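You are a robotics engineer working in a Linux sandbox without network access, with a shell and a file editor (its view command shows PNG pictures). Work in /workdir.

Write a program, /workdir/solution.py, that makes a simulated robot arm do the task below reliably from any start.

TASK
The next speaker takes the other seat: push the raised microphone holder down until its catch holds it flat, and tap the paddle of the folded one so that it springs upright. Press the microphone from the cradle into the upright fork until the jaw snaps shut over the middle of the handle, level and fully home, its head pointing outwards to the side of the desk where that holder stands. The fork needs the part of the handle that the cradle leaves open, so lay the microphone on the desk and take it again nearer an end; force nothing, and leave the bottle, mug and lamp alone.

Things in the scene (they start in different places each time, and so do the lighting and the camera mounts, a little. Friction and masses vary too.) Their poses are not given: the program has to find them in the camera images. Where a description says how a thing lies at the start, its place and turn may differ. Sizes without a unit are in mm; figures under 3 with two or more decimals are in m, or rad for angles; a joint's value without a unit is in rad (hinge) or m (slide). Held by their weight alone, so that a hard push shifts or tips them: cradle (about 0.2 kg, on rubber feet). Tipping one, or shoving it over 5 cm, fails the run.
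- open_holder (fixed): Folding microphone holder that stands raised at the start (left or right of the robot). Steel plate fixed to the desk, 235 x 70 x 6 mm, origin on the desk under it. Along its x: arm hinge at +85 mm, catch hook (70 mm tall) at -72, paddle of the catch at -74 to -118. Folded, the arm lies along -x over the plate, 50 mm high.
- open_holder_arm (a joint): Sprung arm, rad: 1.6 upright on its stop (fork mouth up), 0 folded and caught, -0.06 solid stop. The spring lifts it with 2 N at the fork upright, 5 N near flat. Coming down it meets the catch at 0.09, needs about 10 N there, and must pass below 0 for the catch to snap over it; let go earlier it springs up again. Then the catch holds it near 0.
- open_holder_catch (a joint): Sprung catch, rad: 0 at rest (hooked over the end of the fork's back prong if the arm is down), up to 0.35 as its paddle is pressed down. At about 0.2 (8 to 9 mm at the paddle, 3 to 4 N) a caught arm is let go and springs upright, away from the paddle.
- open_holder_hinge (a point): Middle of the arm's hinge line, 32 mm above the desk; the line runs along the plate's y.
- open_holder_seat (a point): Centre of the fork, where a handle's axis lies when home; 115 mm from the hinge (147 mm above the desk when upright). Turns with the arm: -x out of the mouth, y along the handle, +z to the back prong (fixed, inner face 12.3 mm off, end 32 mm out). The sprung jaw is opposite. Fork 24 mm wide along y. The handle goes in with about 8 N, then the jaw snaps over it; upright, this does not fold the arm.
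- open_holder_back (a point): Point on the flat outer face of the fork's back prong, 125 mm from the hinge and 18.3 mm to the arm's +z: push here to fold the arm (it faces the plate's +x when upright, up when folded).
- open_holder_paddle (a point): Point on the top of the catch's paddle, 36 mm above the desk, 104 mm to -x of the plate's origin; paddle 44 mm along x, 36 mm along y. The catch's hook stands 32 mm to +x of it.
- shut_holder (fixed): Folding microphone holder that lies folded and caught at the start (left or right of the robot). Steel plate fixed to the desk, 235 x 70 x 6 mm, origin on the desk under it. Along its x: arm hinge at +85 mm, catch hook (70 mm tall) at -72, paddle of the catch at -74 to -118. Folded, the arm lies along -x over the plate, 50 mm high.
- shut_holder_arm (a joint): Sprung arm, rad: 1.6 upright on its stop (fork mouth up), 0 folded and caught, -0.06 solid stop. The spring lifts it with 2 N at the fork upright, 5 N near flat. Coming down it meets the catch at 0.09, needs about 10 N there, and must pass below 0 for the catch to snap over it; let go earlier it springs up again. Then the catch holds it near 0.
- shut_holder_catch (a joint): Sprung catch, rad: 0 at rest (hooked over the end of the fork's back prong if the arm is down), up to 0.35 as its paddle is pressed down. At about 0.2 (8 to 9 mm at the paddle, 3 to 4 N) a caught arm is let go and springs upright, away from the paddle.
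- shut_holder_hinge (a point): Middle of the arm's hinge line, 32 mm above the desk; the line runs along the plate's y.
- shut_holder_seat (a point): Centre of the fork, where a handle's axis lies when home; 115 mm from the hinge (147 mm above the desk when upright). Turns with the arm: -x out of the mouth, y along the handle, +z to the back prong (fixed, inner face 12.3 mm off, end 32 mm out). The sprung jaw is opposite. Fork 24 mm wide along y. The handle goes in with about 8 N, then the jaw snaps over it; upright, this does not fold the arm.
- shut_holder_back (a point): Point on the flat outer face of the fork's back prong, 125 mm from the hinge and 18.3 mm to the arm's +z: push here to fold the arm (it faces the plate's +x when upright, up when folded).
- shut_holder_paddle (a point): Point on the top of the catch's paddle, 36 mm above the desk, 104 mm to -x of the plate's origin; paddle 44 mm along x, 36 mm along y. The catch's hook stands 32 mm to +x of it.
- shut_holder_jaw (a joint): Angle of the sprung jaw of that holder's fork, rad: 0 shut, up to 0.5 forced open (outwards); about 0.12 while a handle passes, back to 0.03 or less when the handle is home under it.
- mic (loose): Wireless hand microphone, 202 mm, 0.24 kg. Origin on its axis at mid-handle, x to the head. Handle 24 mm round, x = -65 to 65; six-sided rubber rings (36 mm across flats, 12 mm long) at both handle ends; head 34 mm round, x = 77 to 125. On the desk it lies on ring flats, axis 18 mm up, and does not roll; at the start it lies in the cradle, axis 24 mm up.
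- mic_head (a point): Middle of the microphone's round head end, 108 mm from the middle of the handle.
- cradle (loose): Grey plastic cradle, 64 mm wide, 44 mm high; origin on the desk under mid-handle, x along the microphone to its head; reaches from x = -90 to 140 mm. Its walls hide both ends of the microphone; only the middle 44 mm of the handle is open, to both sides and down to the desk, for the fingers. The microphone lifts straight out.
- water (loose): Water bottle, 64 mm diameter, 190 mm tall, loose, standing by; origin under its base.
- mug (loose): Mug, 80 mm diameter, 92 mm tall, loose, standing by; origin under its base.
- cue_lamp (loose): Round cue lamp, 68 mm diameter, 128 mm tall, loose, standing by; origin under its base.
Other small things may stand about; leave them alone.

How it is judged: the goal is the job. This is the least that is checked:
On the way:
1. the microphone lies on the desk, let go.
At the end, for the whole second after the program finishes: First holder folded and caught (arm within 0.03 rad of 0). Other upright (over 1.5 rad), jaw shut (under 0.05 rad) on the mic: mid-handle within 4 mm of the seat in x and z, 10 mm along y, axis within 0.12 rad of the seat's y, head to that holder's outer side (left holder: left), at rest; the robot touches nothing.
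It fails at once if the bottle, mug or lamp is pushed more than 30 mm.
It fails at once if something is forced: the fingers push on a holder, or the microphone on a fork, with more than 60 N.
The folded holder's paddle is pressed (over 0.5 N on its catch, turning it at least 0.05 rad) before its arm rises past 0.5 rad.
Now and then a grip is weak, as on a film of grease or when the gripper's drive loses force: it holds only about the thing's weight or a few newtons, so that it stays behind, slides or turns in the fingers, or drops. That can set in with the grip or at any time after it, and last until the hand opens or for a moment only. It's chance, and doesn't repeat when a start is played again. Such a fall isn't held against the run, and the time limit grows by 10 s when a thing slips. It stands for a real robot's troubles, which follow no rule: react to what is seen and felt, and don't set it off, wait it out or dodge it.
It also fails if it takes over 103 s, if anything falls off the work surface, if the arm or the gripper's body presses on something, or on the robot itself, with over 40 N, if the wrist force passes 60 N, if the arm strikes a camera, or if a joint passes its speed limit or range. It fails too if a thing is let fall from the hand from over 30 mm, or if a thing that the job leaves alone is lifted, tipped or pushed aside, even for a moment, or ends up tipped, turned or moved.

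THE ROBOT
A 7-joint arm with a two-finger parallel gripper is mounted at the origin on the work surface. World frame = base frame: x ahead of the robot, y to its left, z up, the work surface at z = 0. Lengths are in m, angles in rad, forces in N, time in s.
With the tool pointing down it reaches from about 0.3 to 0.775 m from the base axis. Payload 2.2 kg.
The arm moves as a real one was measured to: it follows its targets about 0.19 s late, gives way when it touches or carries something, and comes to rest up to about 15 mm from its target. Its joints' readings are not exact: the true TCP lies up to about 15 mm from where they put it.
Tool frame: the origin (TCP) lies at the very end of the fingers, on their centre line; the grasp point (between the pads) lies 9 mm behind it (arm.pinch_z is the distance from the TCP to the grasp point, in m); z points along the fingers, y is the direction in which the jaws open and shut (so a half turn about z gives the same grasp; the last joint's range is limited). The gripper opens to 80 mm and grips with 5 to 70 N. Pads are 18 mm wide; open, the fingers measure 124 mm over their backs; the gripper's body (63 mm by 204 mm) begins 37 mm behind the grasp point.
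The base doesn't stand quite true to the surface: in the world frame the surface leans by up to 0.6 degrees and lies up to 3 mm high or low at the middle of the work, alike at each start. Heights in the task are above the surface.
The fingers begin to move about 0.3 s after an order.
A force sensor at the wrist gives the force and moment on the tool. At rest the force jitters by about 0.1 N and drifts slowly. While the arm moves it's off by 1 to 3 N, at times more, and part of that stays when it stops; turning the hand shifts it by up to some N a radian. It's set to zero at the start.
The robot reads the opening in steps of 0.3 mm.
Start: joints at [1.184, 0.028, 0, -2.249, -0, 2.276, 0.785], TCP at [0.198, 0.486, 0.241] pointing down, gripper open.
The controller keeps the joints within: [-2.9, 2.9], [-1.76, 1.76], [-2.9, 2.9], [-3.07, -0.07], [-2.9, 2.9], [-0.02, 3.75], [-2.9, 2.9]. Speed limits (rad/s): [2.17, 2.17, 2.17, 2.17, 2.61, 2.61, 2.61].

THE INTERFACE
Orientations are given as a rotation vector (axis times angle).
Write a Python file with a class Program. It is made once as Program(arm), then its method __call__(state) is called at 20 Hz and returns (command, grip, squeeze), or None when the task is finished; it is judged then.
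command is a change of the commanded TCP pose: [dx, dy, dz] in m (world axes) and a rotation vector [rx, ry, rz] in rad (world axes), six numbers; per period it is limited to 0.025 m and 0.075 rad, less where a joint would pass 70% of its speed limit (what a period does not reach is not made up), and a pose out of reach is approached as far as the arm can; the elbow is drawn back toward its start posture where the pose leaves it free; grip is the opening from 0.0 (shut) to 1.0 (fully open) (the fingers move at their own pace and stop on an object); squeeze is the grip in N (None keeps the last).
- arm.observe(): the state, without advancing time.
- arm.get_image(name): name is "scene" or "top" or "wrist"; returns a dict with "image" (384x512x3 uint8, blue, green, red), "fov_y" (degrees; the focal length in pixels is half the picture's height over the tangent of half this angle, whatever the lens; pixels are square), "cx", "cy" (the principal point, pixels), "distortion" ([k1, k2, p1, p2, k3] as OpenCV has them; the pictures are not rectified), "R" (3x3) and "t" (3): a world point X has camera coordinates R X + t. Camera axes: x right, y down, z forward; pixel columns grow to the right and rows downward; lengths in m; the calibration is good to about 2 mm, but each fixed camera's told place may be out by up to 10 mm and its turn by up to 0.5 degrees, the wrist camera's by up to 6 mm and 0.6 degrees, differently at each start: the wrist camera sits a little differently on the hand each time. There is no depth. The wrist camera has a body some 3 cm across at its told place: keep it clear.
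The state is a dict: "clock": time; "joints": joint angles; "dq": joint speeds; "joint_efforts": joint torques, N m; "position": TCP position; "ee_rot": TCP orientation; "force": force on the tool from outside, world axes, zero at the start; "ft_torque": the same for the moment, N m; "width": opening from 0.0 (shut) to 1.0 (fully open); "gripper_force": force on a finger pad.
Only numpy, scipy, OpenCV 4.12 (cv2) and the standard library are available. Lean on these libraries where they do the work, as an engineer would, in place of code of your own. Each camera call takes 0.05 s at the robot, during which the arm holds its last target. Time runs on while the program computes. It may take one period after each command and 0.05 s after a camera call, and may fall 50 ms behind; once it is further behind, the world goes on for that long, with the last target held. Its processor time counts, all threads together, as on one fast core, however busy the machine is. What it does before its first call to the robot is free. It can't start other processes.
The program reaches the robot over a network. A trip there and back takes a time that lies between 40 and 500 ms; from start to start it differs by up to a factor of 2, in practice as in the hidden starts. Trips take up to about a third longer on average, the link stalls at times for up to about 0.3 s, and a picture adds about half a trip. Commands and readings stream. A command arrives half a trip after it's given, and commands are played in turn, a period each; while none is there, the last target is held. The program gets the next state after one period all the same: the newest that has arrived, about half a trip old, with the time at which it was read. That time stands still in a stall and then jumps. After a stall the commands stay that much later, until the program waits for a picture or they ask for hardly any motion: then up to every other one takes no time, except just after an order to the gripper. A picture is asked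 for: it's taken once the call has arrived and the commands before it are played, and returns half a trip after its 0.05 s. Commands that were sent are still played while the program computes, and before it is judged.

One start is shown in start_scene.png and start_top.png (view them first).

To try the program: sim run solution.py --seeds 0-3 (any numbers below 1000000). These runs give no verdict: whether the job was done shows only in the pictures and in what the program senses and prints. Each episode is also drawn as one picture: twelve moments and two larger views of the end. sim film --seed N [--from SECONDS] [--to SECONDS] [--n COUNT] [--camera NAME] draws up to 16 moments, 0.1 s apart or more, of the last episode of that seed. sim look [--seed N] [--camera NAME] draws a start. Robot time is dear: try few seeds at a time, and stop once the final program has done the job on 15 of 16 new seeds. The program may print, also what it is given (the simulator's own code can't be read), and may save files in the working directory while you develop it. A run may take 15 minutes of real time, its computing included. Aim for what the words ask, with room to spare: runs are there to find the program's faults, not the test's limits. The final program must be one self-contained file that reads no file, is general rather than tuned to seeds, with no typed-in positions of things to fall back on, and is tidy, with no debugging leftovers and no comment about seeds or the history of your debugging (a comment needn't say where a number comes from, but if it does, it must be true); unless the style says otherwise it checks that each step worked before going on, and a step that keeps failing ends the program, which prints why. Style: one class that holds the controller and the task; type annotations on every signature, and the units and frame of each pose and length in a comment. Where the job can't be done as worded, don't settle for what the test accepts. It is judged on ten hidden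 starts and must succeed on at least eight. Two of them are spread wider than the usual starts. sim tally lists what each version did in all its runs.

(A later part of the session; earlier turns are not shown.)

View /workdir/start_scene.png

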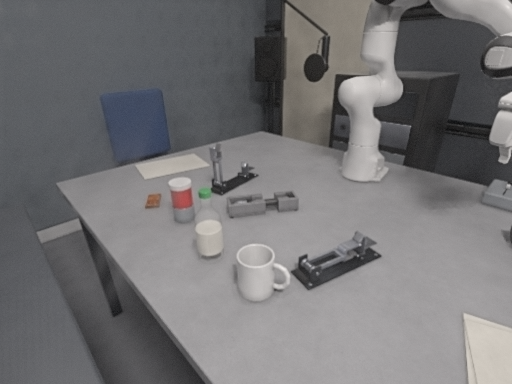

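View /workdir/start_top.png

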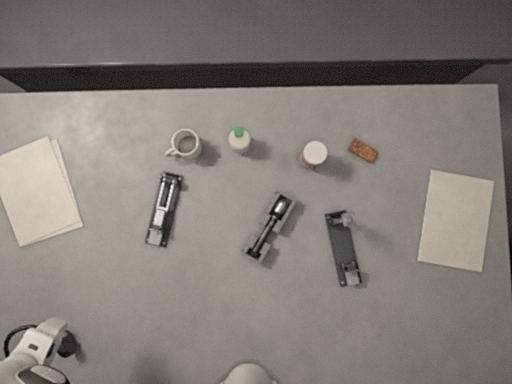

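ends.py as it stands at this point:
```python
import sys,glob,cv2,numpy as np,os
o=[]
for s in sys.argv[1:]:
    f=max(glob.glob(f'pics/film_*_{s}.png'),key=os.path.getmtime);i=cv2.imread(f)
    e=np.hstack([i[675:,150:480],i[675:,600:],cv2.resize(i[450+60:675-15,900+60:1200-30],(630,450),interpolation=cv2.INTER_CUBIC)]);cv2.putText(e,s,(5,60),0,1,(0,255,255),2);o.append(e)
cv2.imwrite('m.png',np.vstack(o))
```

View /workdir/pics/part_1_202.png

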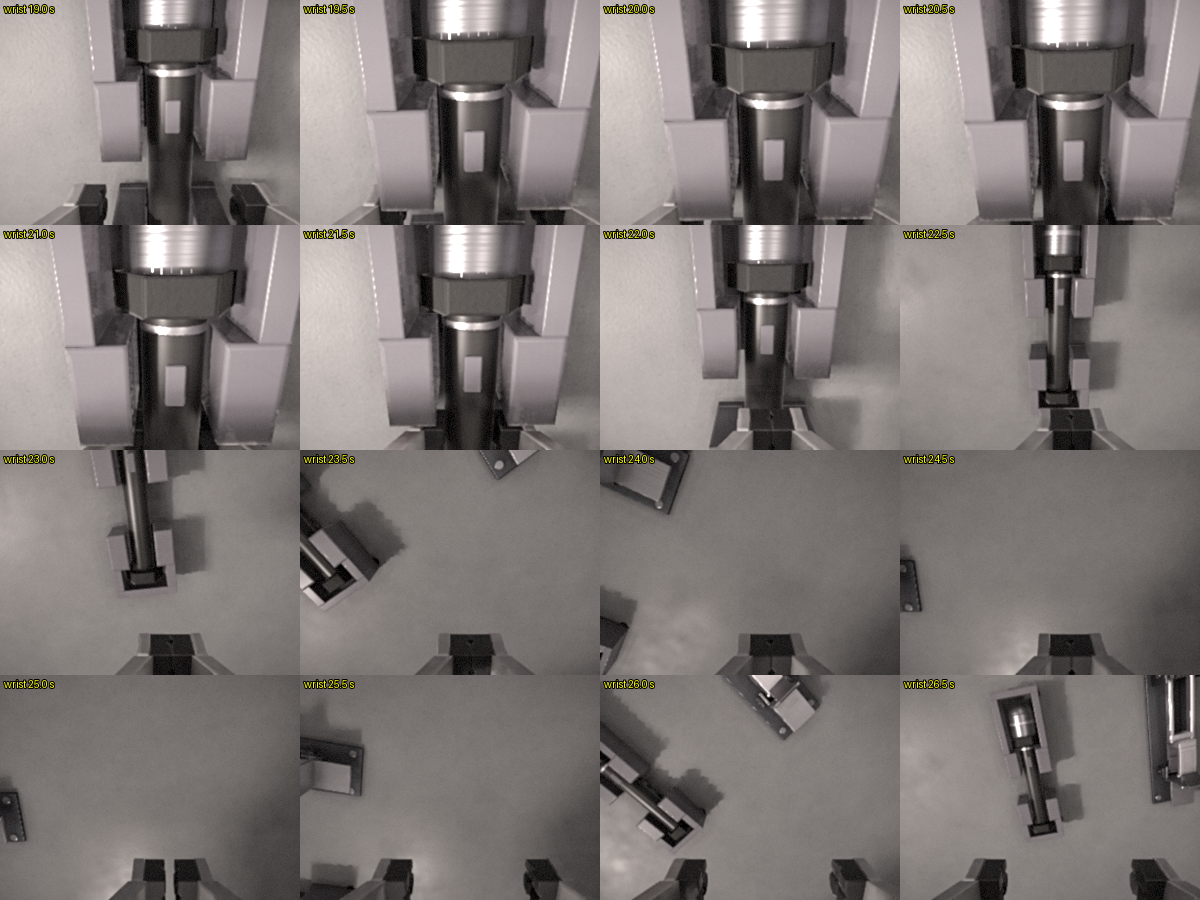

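```bash
cd /workdir && sim run solution.py --seeds 204-207 && python3 ends.py 204 205 206 207
```

View /workdir/m.png

```text
seed 204: ran (64.72 s, 0.82 s of it while the program computed)
  peaks (forces smoothed over 0.04 s; joint_speed as a share of its limit): {'wrist_N': 27.4, 'joint_speed': 0.56}
  printed:
    62.9 s: mid-handle is seen [-1.4  0.4  2.7] mm (along, across, up) from the seat
    62.9 s: done
seed 205: ran (63.3 s, 0.82 s of it while the program computed)
  peaks (forces smoothed over 0.04 s; joint_speed as a share of its limit): {'wrist_N': 26.23, 'joint_speed': 0.53}
  printed:
    61.6 s: mid-handle is seen [-1.5 -0.4  1.4] mm (along, across, up) from the seat
    61.6 s: done
seed 206: ran (66.98 s, 0.87 s of it while the program computed)
  peaks (forces smoothed over 0.04 s; joint_speed as a share of its limit): {'wrist_N': 19.19, 'joint_speed': 0.56}
  printed:
    65.2 s: mid-handle is seen [-1.5 -1.2  1. ] mm (along, across, up) from the seat
    65.2 s: done
seed 207: ran (59.65 s, 0.94 s of it while the program computed)
  peaks (forces smoothed over 0.04 s; joint_speed as a share of its limit): {'wrist_N': 23.09, 'joint_speed': 0.57}
  printed:
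    58.0 s: mid-handle is seen [ 0.4 -1.   3. ] mm (along, across, up) from the seat
    58.0 s: done
seed 204 drawn, picture: /workdir/pics/film_32_204.png
seed 205 drawn, picture: /workdir/pics/film_32_205.png
seed 206 drawn, picture: /workdir/pics/film_32_206.png
seed 207 drawn, picture: /workdir/pics/film_32_207.png
4 run
```

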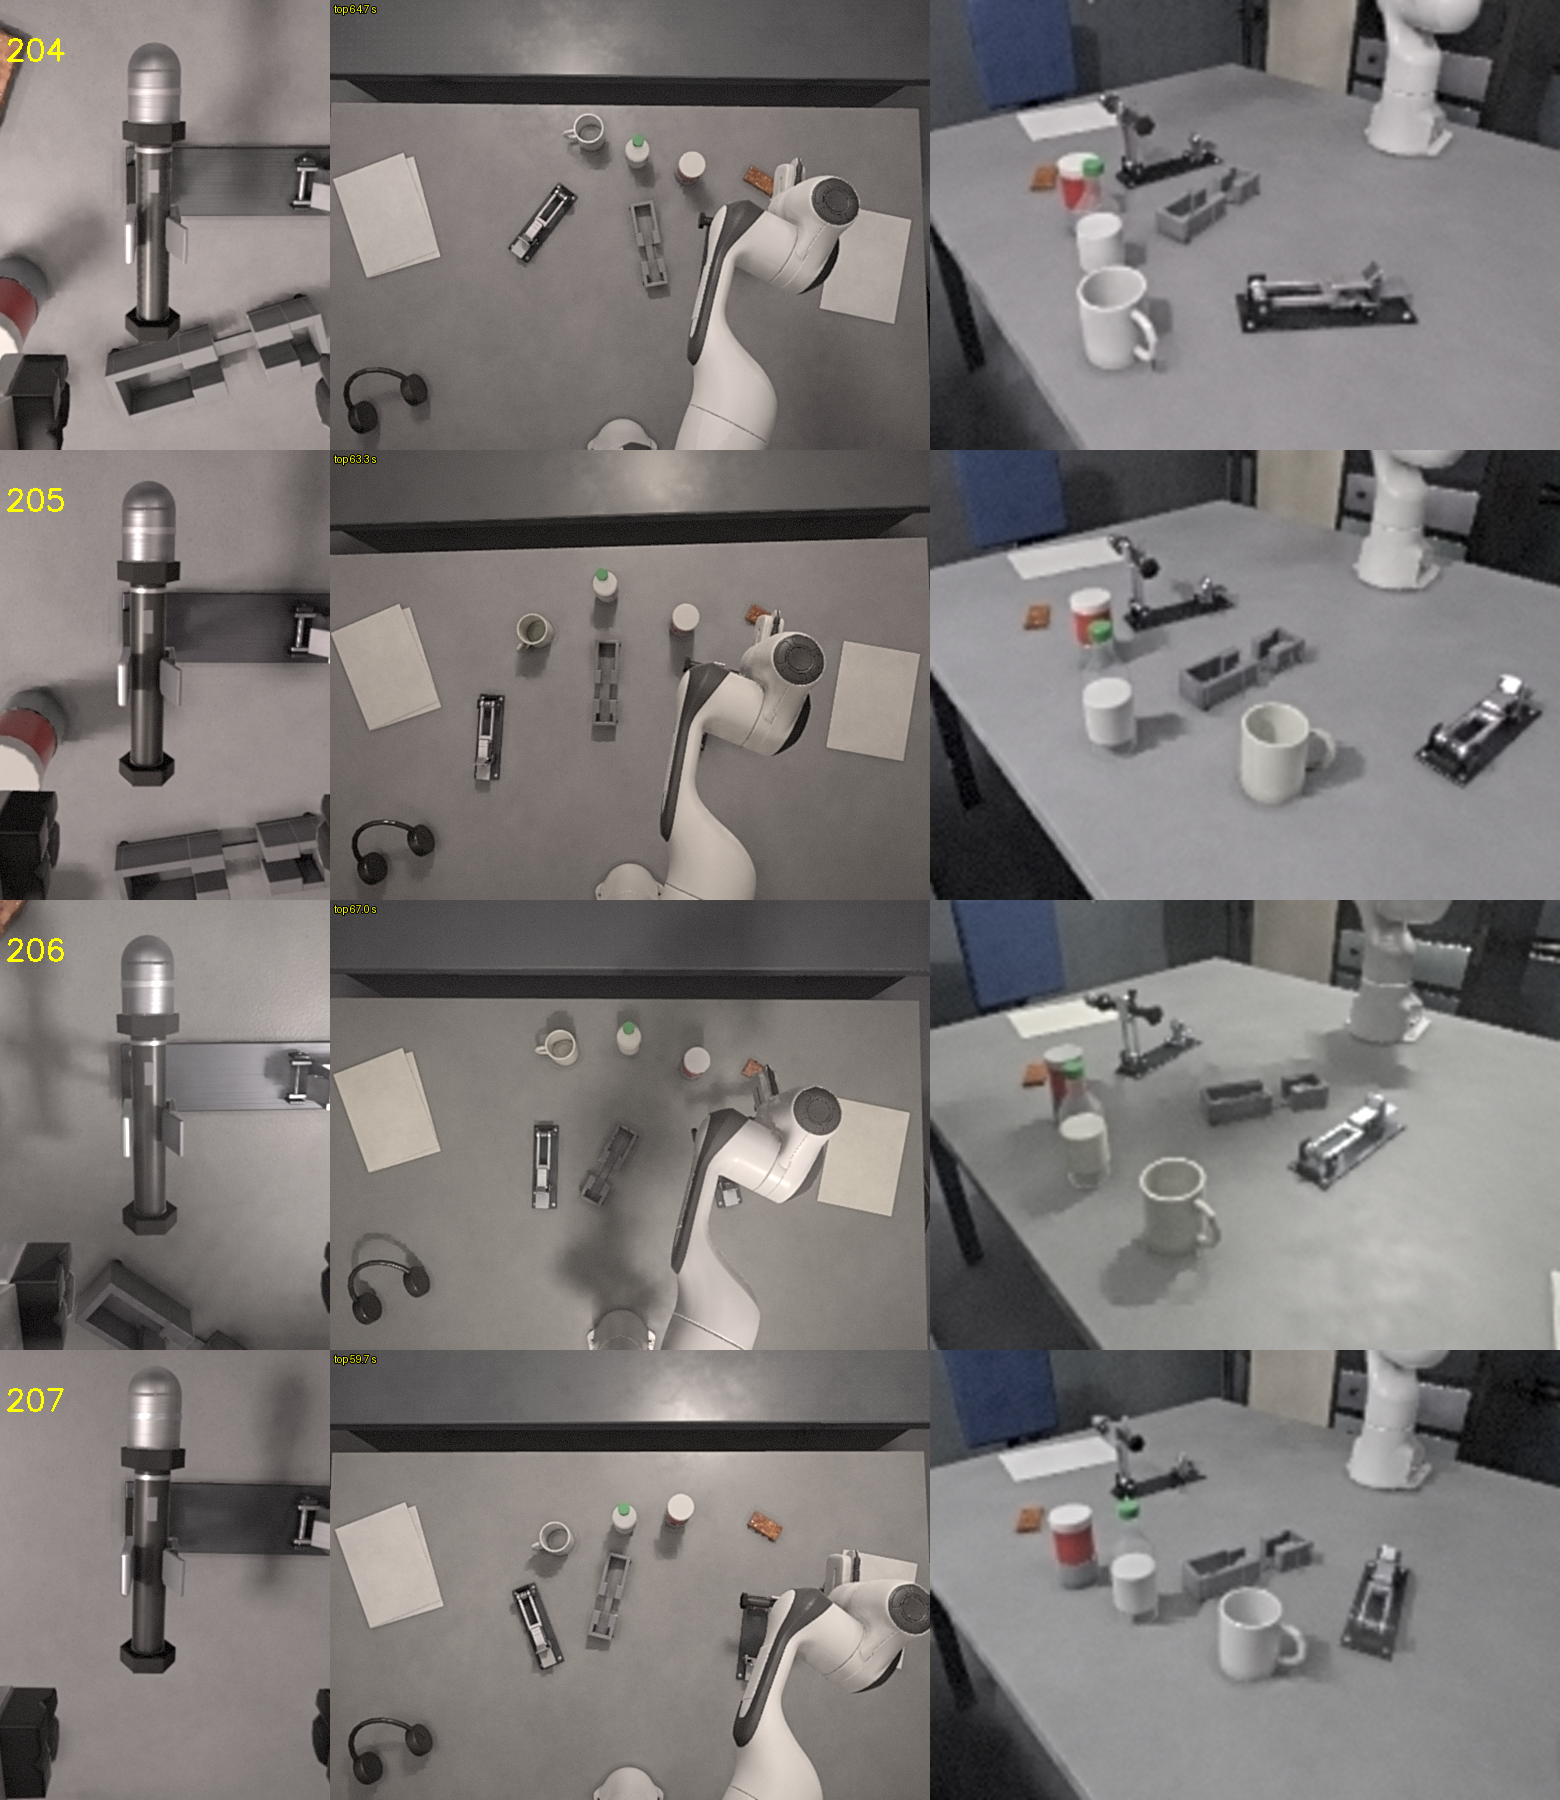

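```bash
cd /workdir && sim run solution.py --seeds 208-211 && python3 ends.py 208 209 210 211
```

View /workdir/m.png

```text
seed 208: ran (68.05 s, 1.2 s of it while the program computed)
  peaks (forces smoothed over 0.04 s; joint_speed as a share of its limit): {'wrist_N': 23.81, 'joint_speed': 0.56}
  printed:
    66.4 s: mid-handle is seen [ 1.  -1.4  1.6] mm (along, across, up) from the seat
    66.4 s: done
seed 209: ran (62.7 s, 2.26 s of it while the program computed)
  peaks (forces smoothed over 0.04 s; joint_speed as a share of its limit): {'wrist_N': 16.35, 'joint_speed': 0.56}
  printed:
    61.0 s: mid-handle is seen [-0.4 -1.2  2.4] mm (along, across, up) from the seat
    61.0 s: done
seed 210: ran (63.82 s, 1.71 s of it while the program computed)
  peaks (forces smoothed over 0.04 s; joint_speed as a share of its limit): {'wrist_N': 26.16, 'joint_speed': 0.65}
  printed:
    62.1 s: mid-handle is seen [-0.2  0.3  1.7] mm (along, across, up) from the seat
    62.1 s: done
seed 211: ran (67.24 s, 0.95 s of it while the program computed)
  peaks (forces smoothed over 0.04 s; joint_speed as a share of its limit): {'wrist_N': 25.1, 'joint_speed': 0.56}
  printed:
    65.6 s: mid-handle is seen [ 0.1 -0.9  1.9] mm (along, across, up) from the seat
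    65.6 s: done
seed 208 drawn, picture: /workdir/pics/film_36_208.png
seed 209 drawn, picture: /workdir/pics/film_36_209.png
seed 210 drawn, picture: /workdir/pics/film_36_210.png
seed 211 drawn, picture: /workdir/pics/film_36_211.png
4 run
```

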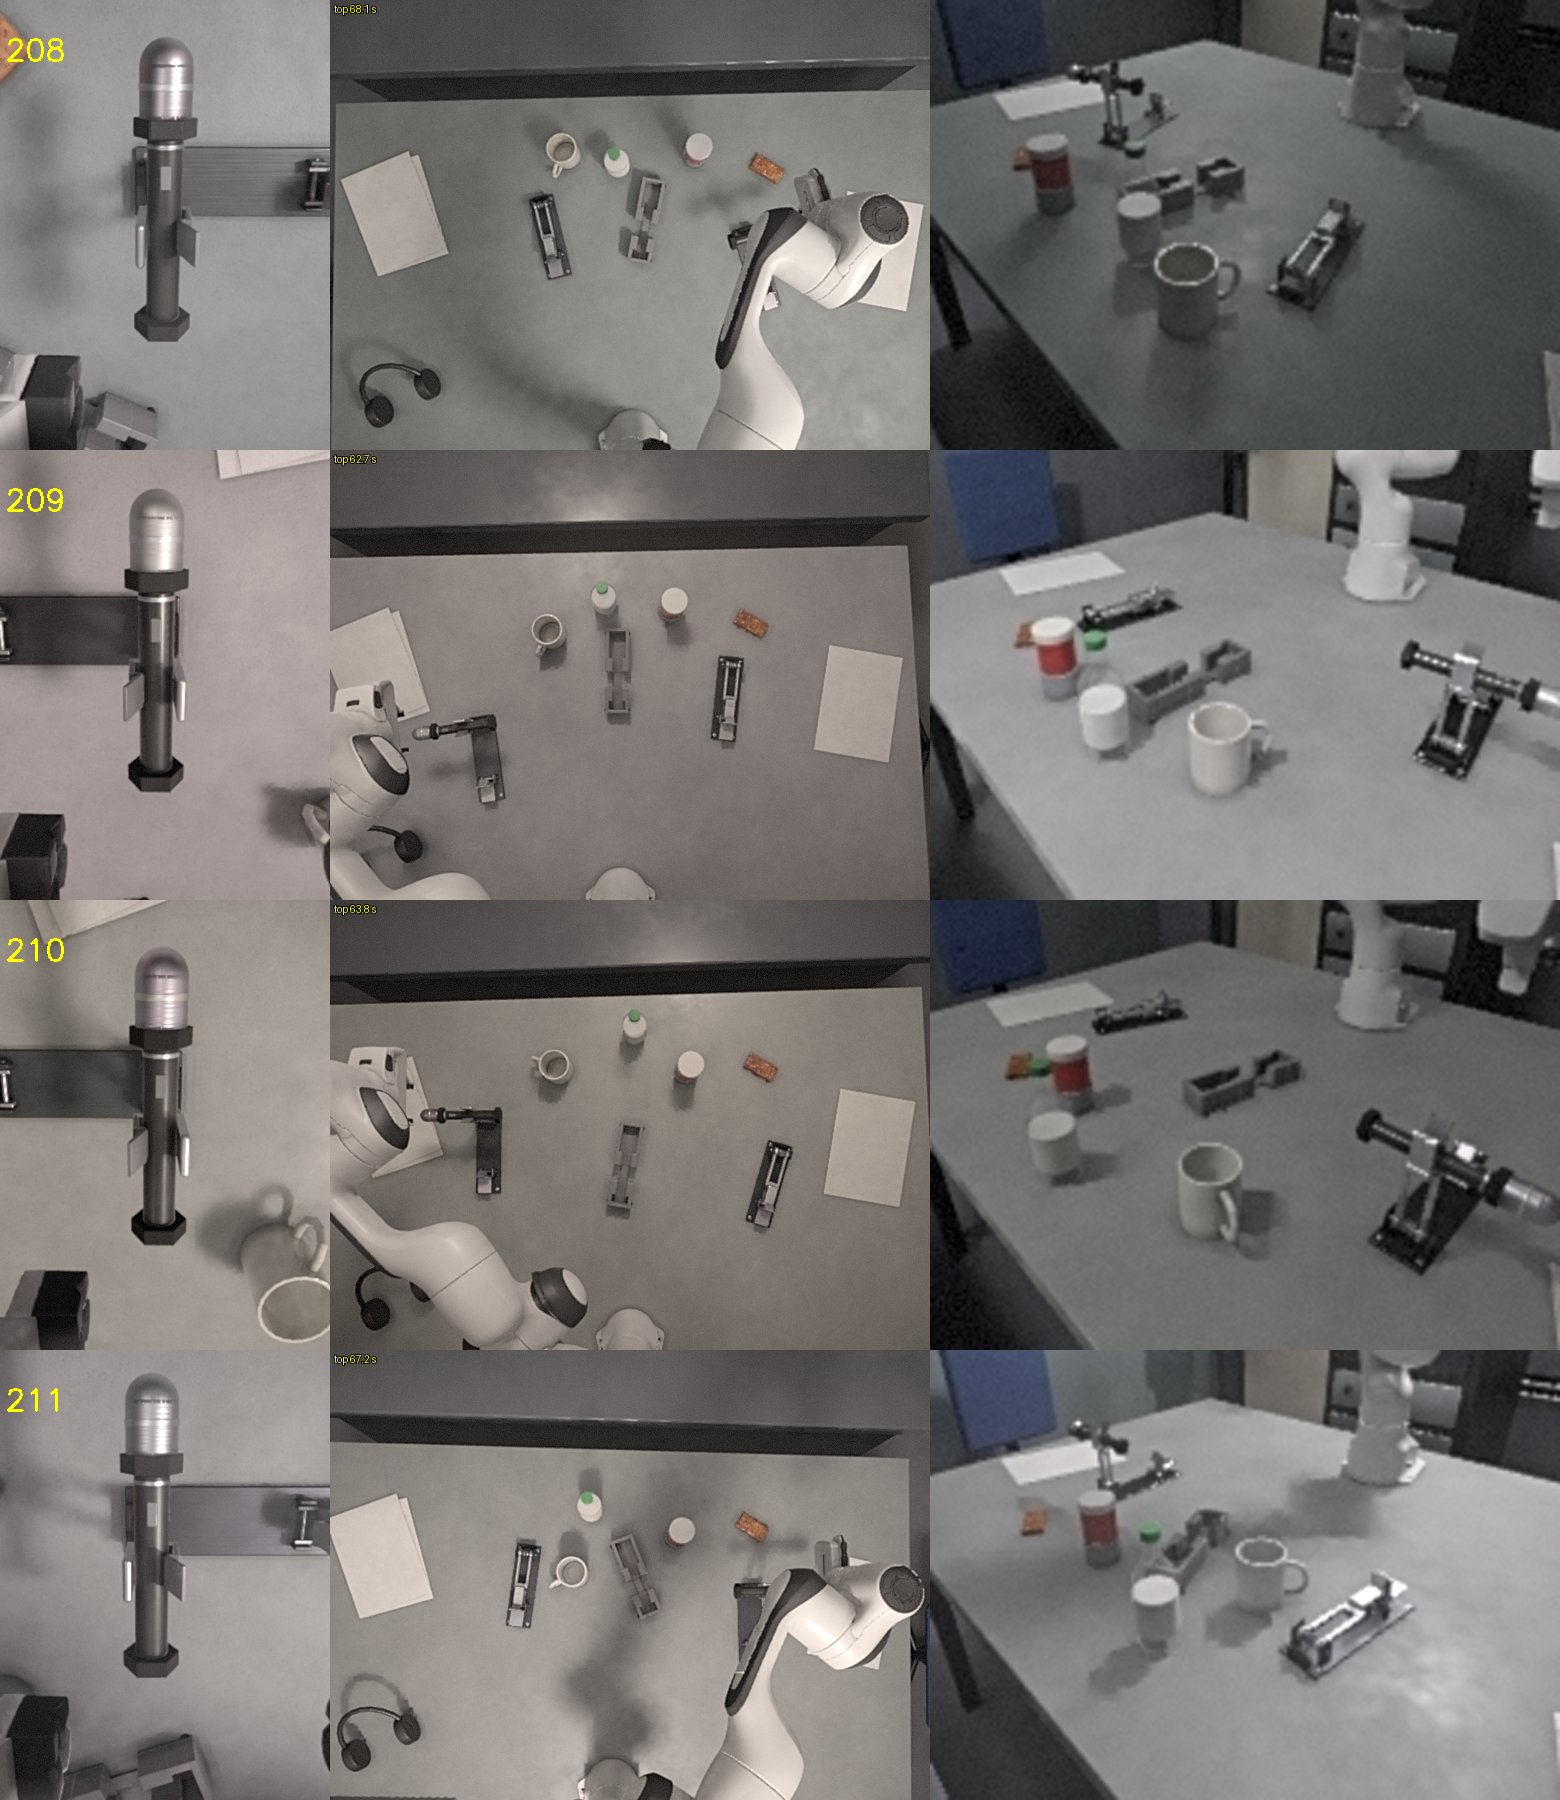

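```bash
cd /workdir && sim tally | tail -1; sim film --seed 211 --from 0 --to 26 --n 16 --camera top; sim film --seed 211 --from 6 --to 14 --n 12 --camera scene
```

```text
version 17, solution.py as it stands: 12 runs, on seeds 200-211; peak wrist force 29 N, highest fall 0 mm, largest shift of a thing to be left alone 3 mm
picture: /workdir/pics/part_2_211.png
picture: /workdir/pics/part_3_211.png
```

View /workdir/pics/part_2_211.png

View /workdir/pics/part_3_211.png

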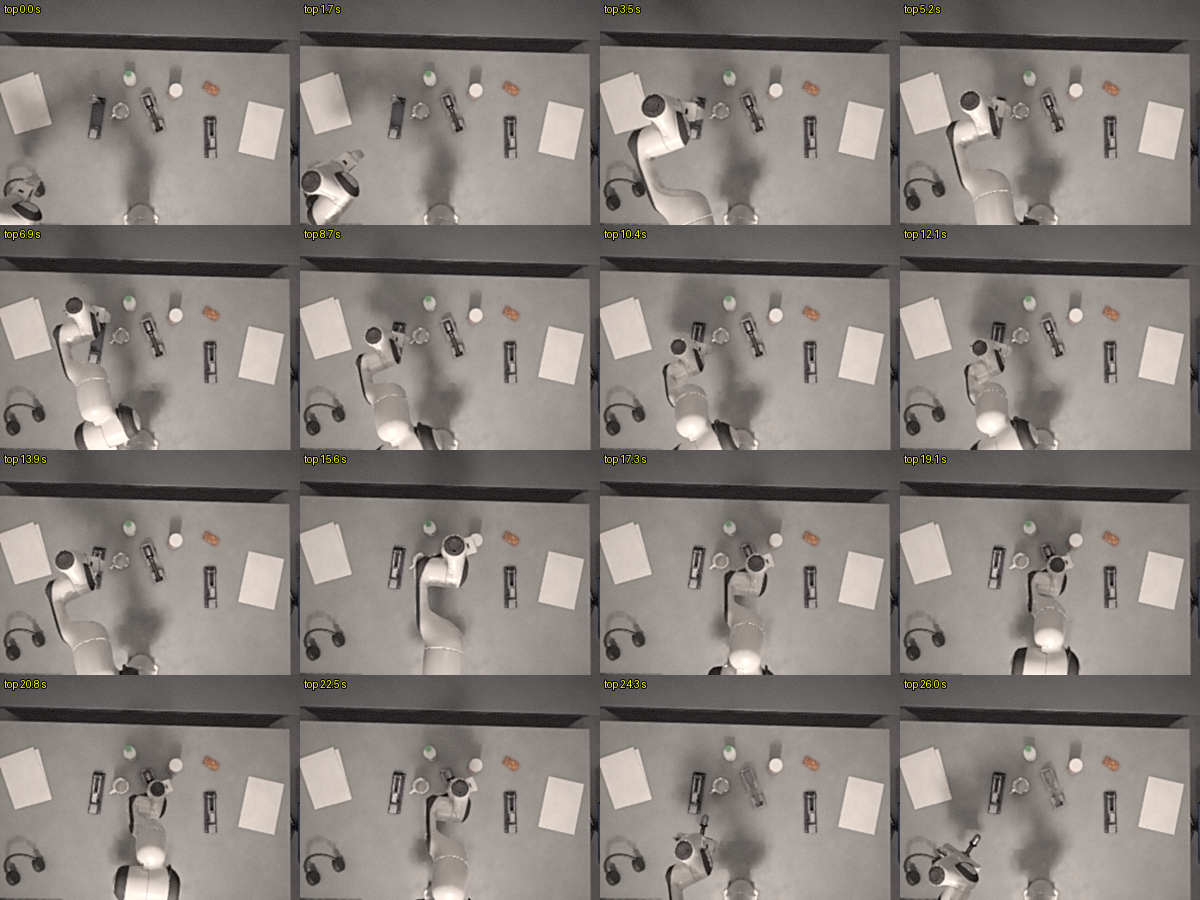

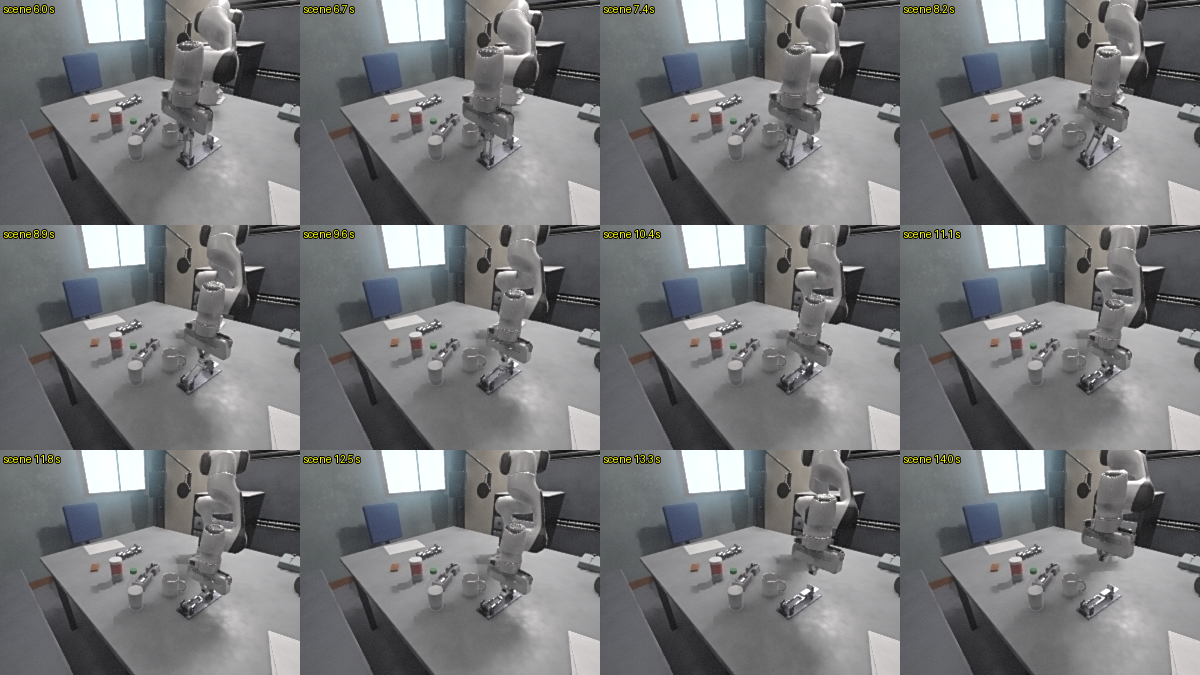

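```bash
cd /workdir && sim run solution.py --seeds 212-215 && python3 ends.py 212 213 214 215; sim tally
```

View /workdir/m.png

```text
seed 212: ran (61.47 s, 0.92 s of it while the program computed)
  peaks (forces smoothed over 0.04 s; joint_speed as a share of its limit): {'wrist_N': 27.67, 'joint_speed': 0.56}
  printed:
    59.8 s: mid-handle is seen [-3.1  1.8  1.7] mm (along, across, up) from the seat
    59.8 s: done
seed 213: ran (65.26 s, 0.93 s of it while the program computed)
  peaks (forces smoothed over 0.04 s; joint_speed as a share of its limit): {'wrist_N': 25.97, 'joint_speed': 0.58}
  printed:
    63.6 s: mid-handle is seen [-1.7 -0.7  1.5] mm (along, across, up) from the seat
    63.6 s: done
seed 214: ran (64.04 s, 1.05 s of it while the program computed)
  peaks (forces smoothed over 0.04 s; joint_speed as a share of its limit): {'wrist_N': 26.29, 'joint_speed': 0.54}
  printed:
    62.3 s: mid-handle is seen [-3.3 -1.3  2.4] mm (along, across, up) from the seat
    62.3 s: done
seed 215: ran (84.19 s, 0.88 s of it while the program computed)
  peaks (forces smoothed over 0.04 s; joint_speed as a share of its limit): {'wrist_N': 15.69, 'joint_speed': 0.56}
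  printed:
    24.8 s: the microphone has slid or turned in the fingers
    57.9 s: the handle is no longer between the pads
    63.0 s: the microphone is not in the fork
    82.6 s: mid-handle is seen [-0.4  0.1  1.9] mm (along, across, up) from the seat
    82.6 s: done
seed 212 drawn, picture: /workdir/pics/film_40_212.png
seed 213 drawn, picture: /workdir/pics/film_40_213.png
seed 214 drawn, picture: /workdir/pics/film_40_214.png
seed 215 drawn, picture: /workdir/pics/film_40_215.png
4 run
versions 1-5: 6 runs
version 6, dev.py: 1 runs, on seeds 0; peak wrist force 17 N, highest fall 0 mm, largest shift of a thing to be left alone 7 mm
version 7, dev.py: 4 runs, on seeds 1,54,71,92; peak wrist force 28 N, highest fall 0 mm, largest shift of a thing to be left alone 5 mm
version 8, dev.py: 3 runs, on seeds 6,54,71; peak wrist force 52 N, highest fall 92 mm, largest shift of a thing to be left alone 4 mm
version 9, dev.py: 2 runs, on seeds 6,54; peak wrist force 26 N, highest fall 0 mm, largest shift of a thing to be left alone 3 mm
version 10, dev.py: 2 runs, on seeds 78,108; peak wrist force 26 N, highest fall 0 mm, largest shift of a thing to be left alone 4 mm
version 11, dev.py: 1 runs, on seeds 78; peak wrist force 25 N, highest fall 0 mm, largest shift of a thing to be left alone 2 mm
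version 12, dev.py: 1 runs, on seeds 12; peak wrist force 19 N, highest fall 0 mm, largest shift of a thing to be left alone 0 mm
version 13, dev.py: 1 runs, on seeds 135; peak wrist force 24 N, highest fall 86 mm, largest shift of a thing to be left alone 4 mm
version 14, dev.py: 1 runs, on seeds 102; peak wrist force 23 N, highest fall 0 mm, largest shift of a thing to be left alone 0 mm
version 15, dev.py: 1 runs, on seeds 28; peak wrist force 26 N, highest fall 0 mm, largest shift of a thing to be left alone 4 mm
version 16, dev.py: 1 runs, on seeds 28; peak wrist force 26 N, highest fall 0 mm, largest shift of a thing to be left alone 0 mm
version 17, solution.py as it stands: 16 runs, on seeds 200-215; peak wrist force 29 N, highest fall 12 mm, largest shift of a thing to be left alone 3 mm
```

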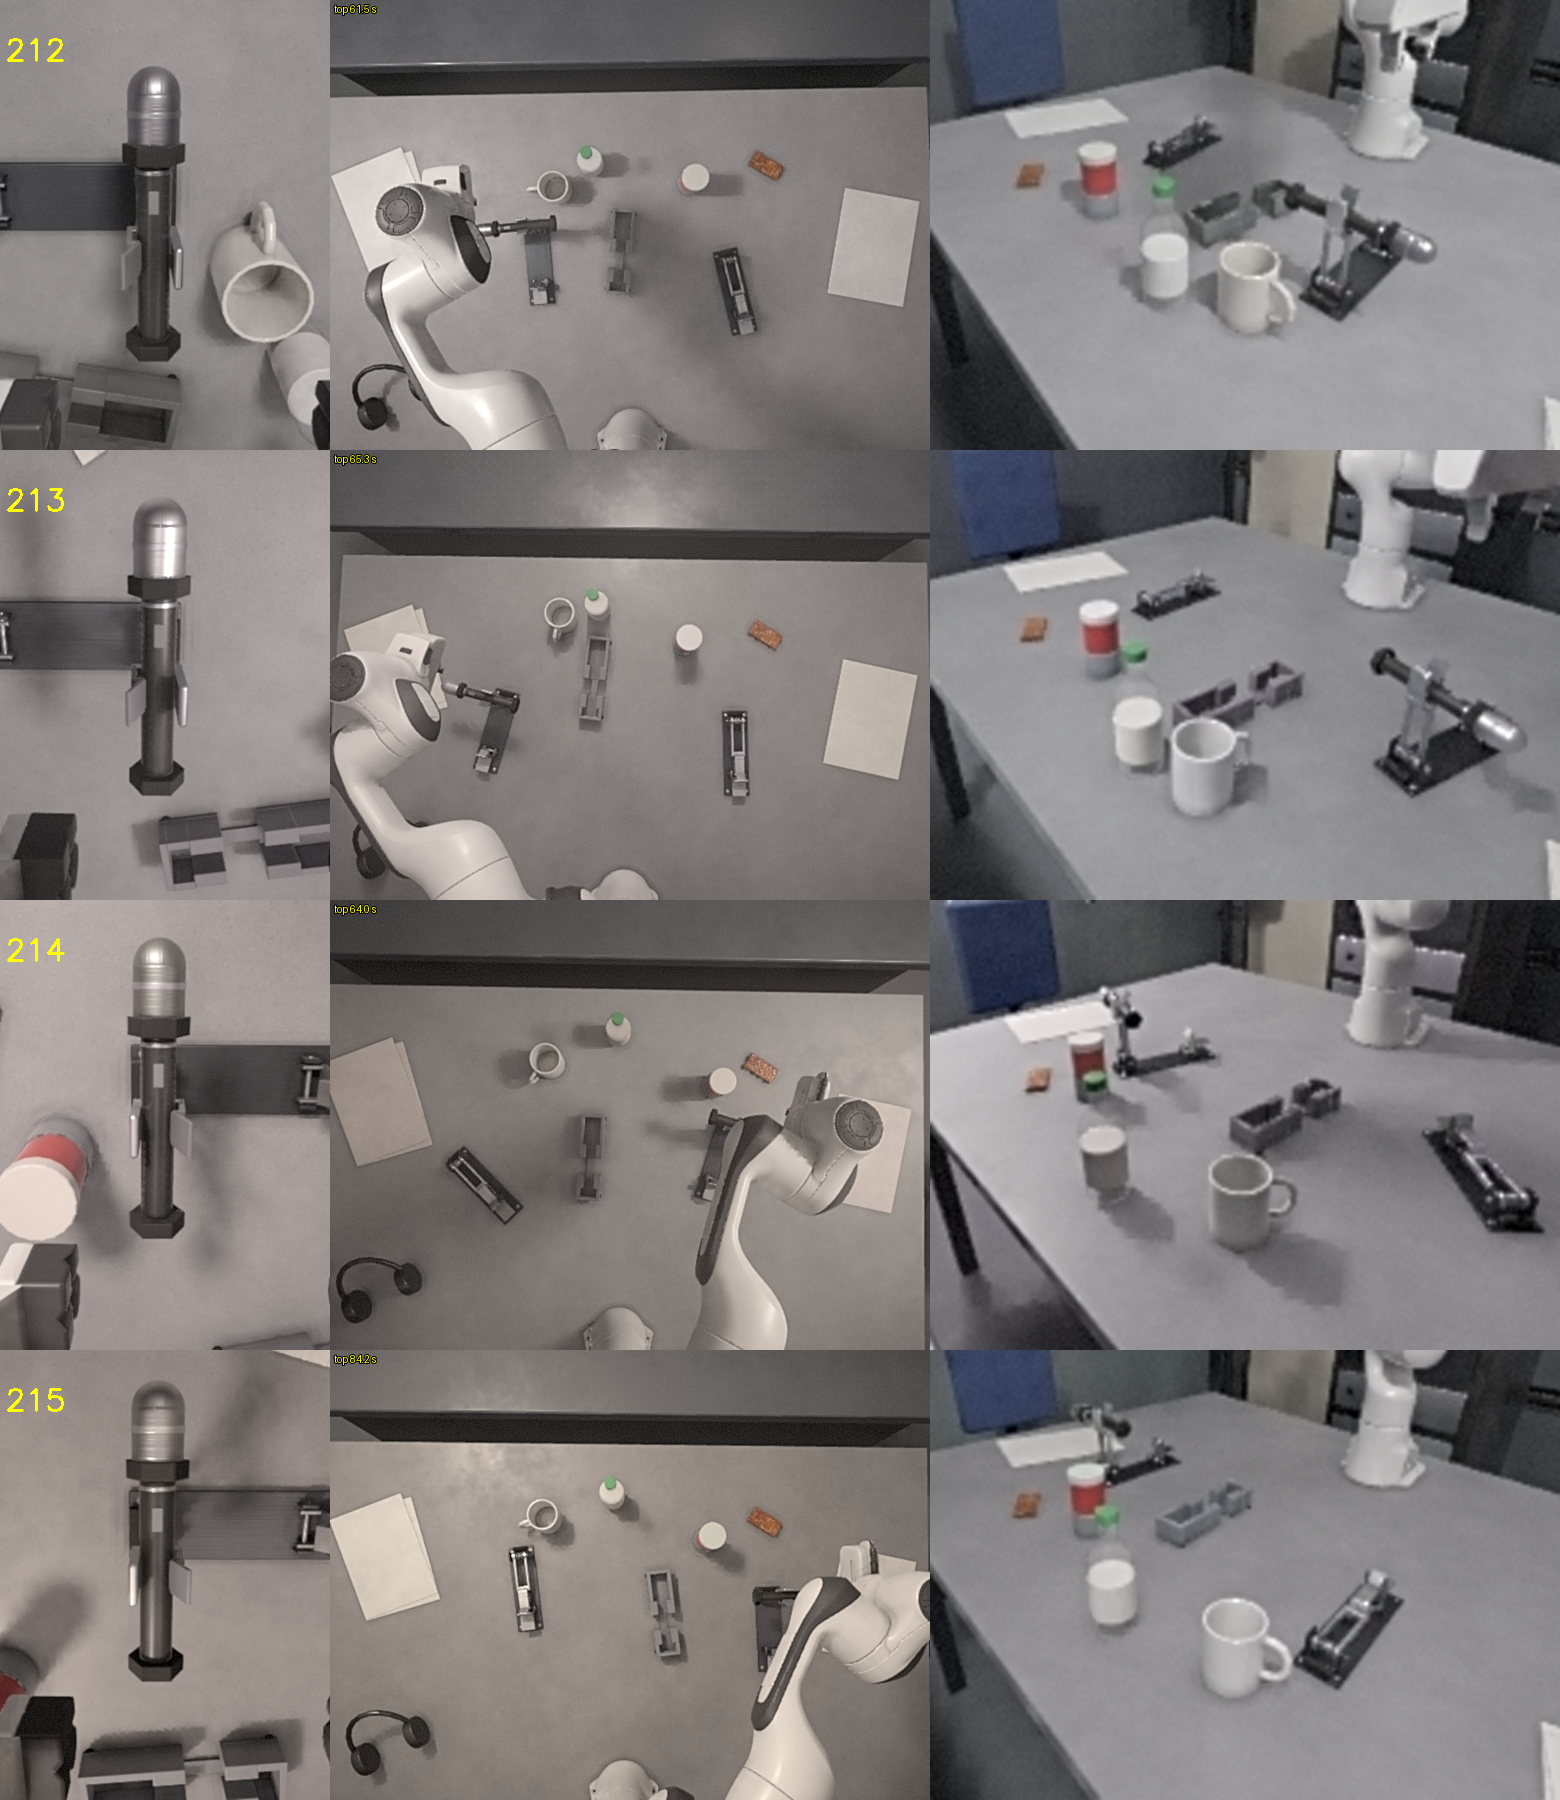

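```bash
cd /workdir && sim film --seed 215 --from 21 --to 33 --n 16 --camera wrist; sim film --seed 215 --from 52 --to 62 --n 16 --camera wrist; grep -n -i "seed\|debug\|print(\|open(" solution.py; python3 - <<'P'
import ast
t=ast.parse(open('solution.py').read())
for n in ast.walk(t):
    if isinstance(n,ast.FunctionDef):
        if n.returns is None or any(a.annotation is None for a in n.args.args+([n.args.vararg] if n.args.vararg else []) if a.arg!='self'): print('untyped',n.name)
print([n.name for n in t.body if isinstance(n,ast.ClassDef)])
P
```

View /workdir/pics/part_4_215.png

View /workdir/pics/part_5_215.png

```text
picture: /workdir/pics/part_4_215.png
picture: /workdir/pics/part_5_215.png
465:        print(f"{self.state['clock']:.1f} s: {news}")
['Program']
```

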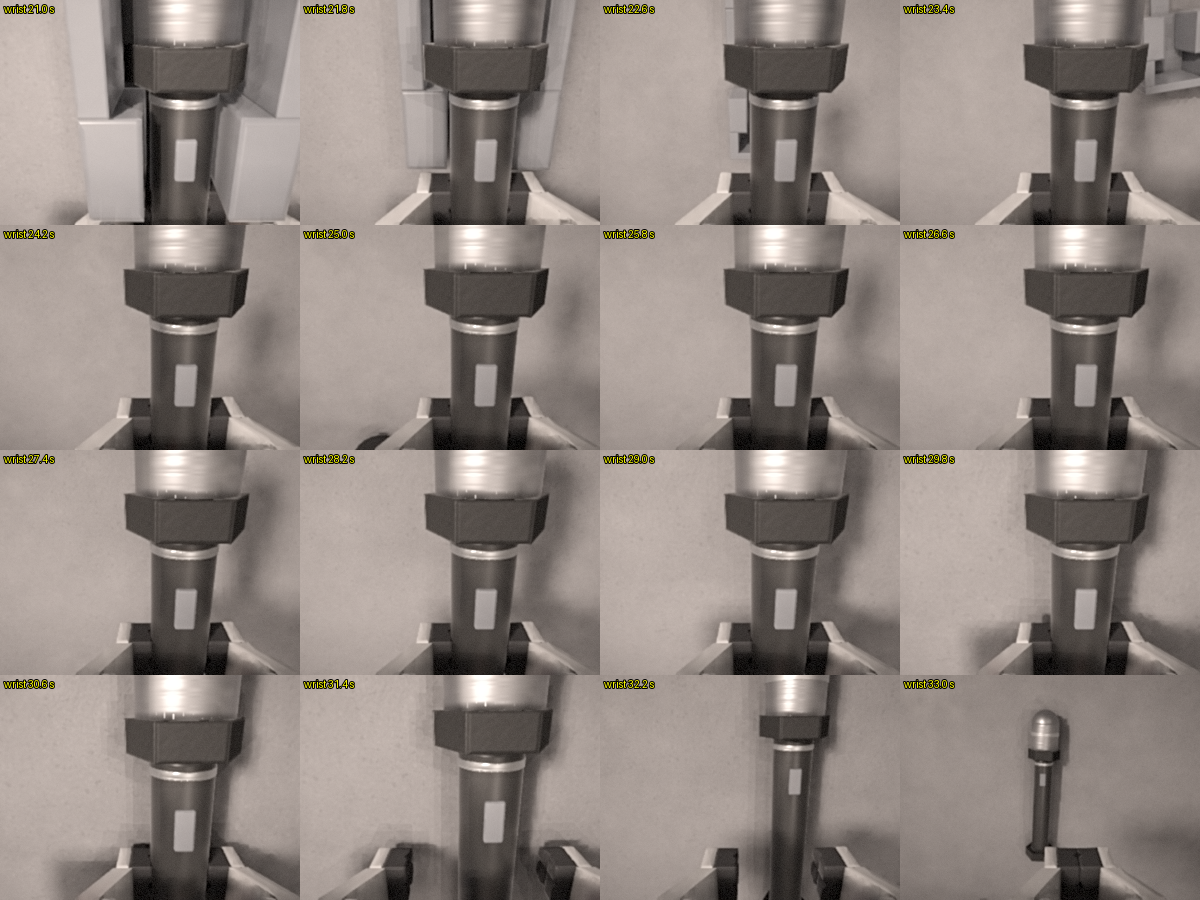

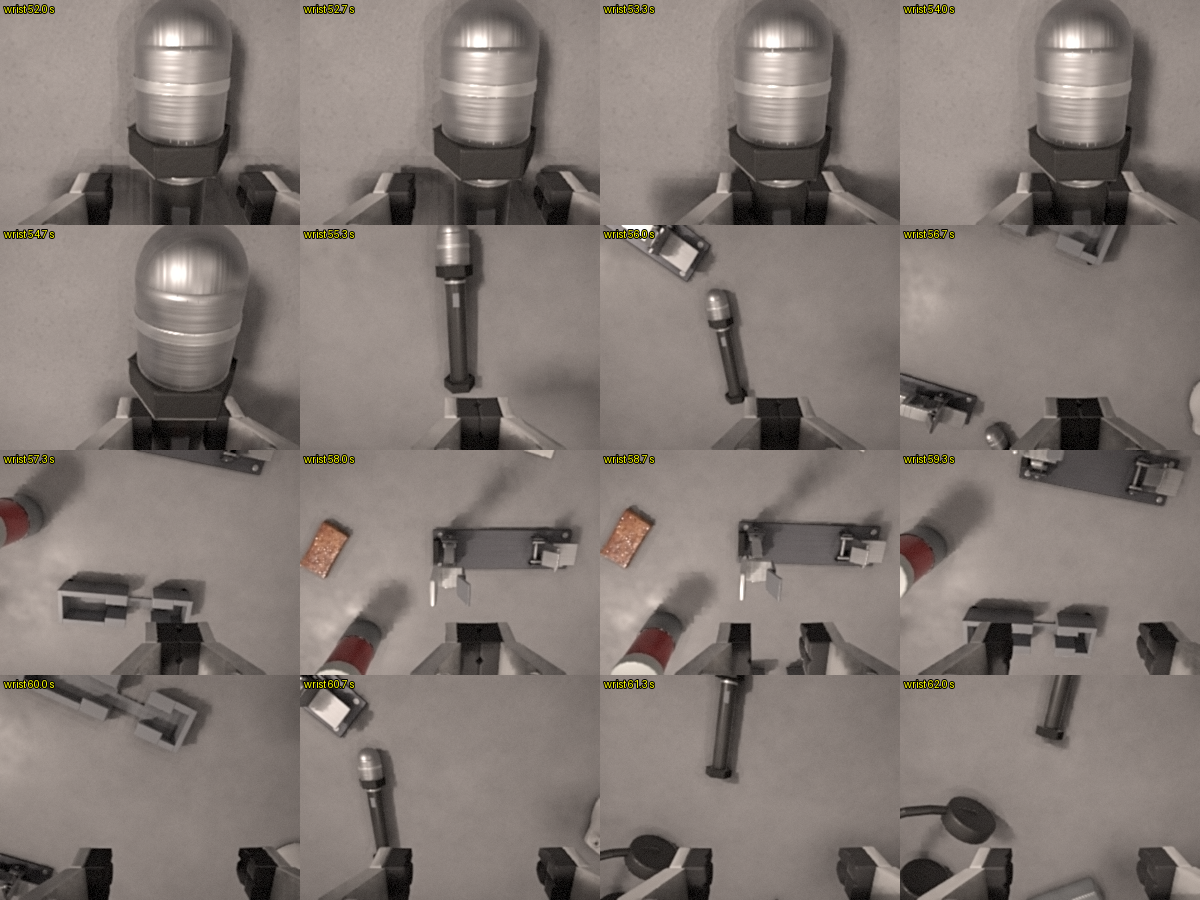

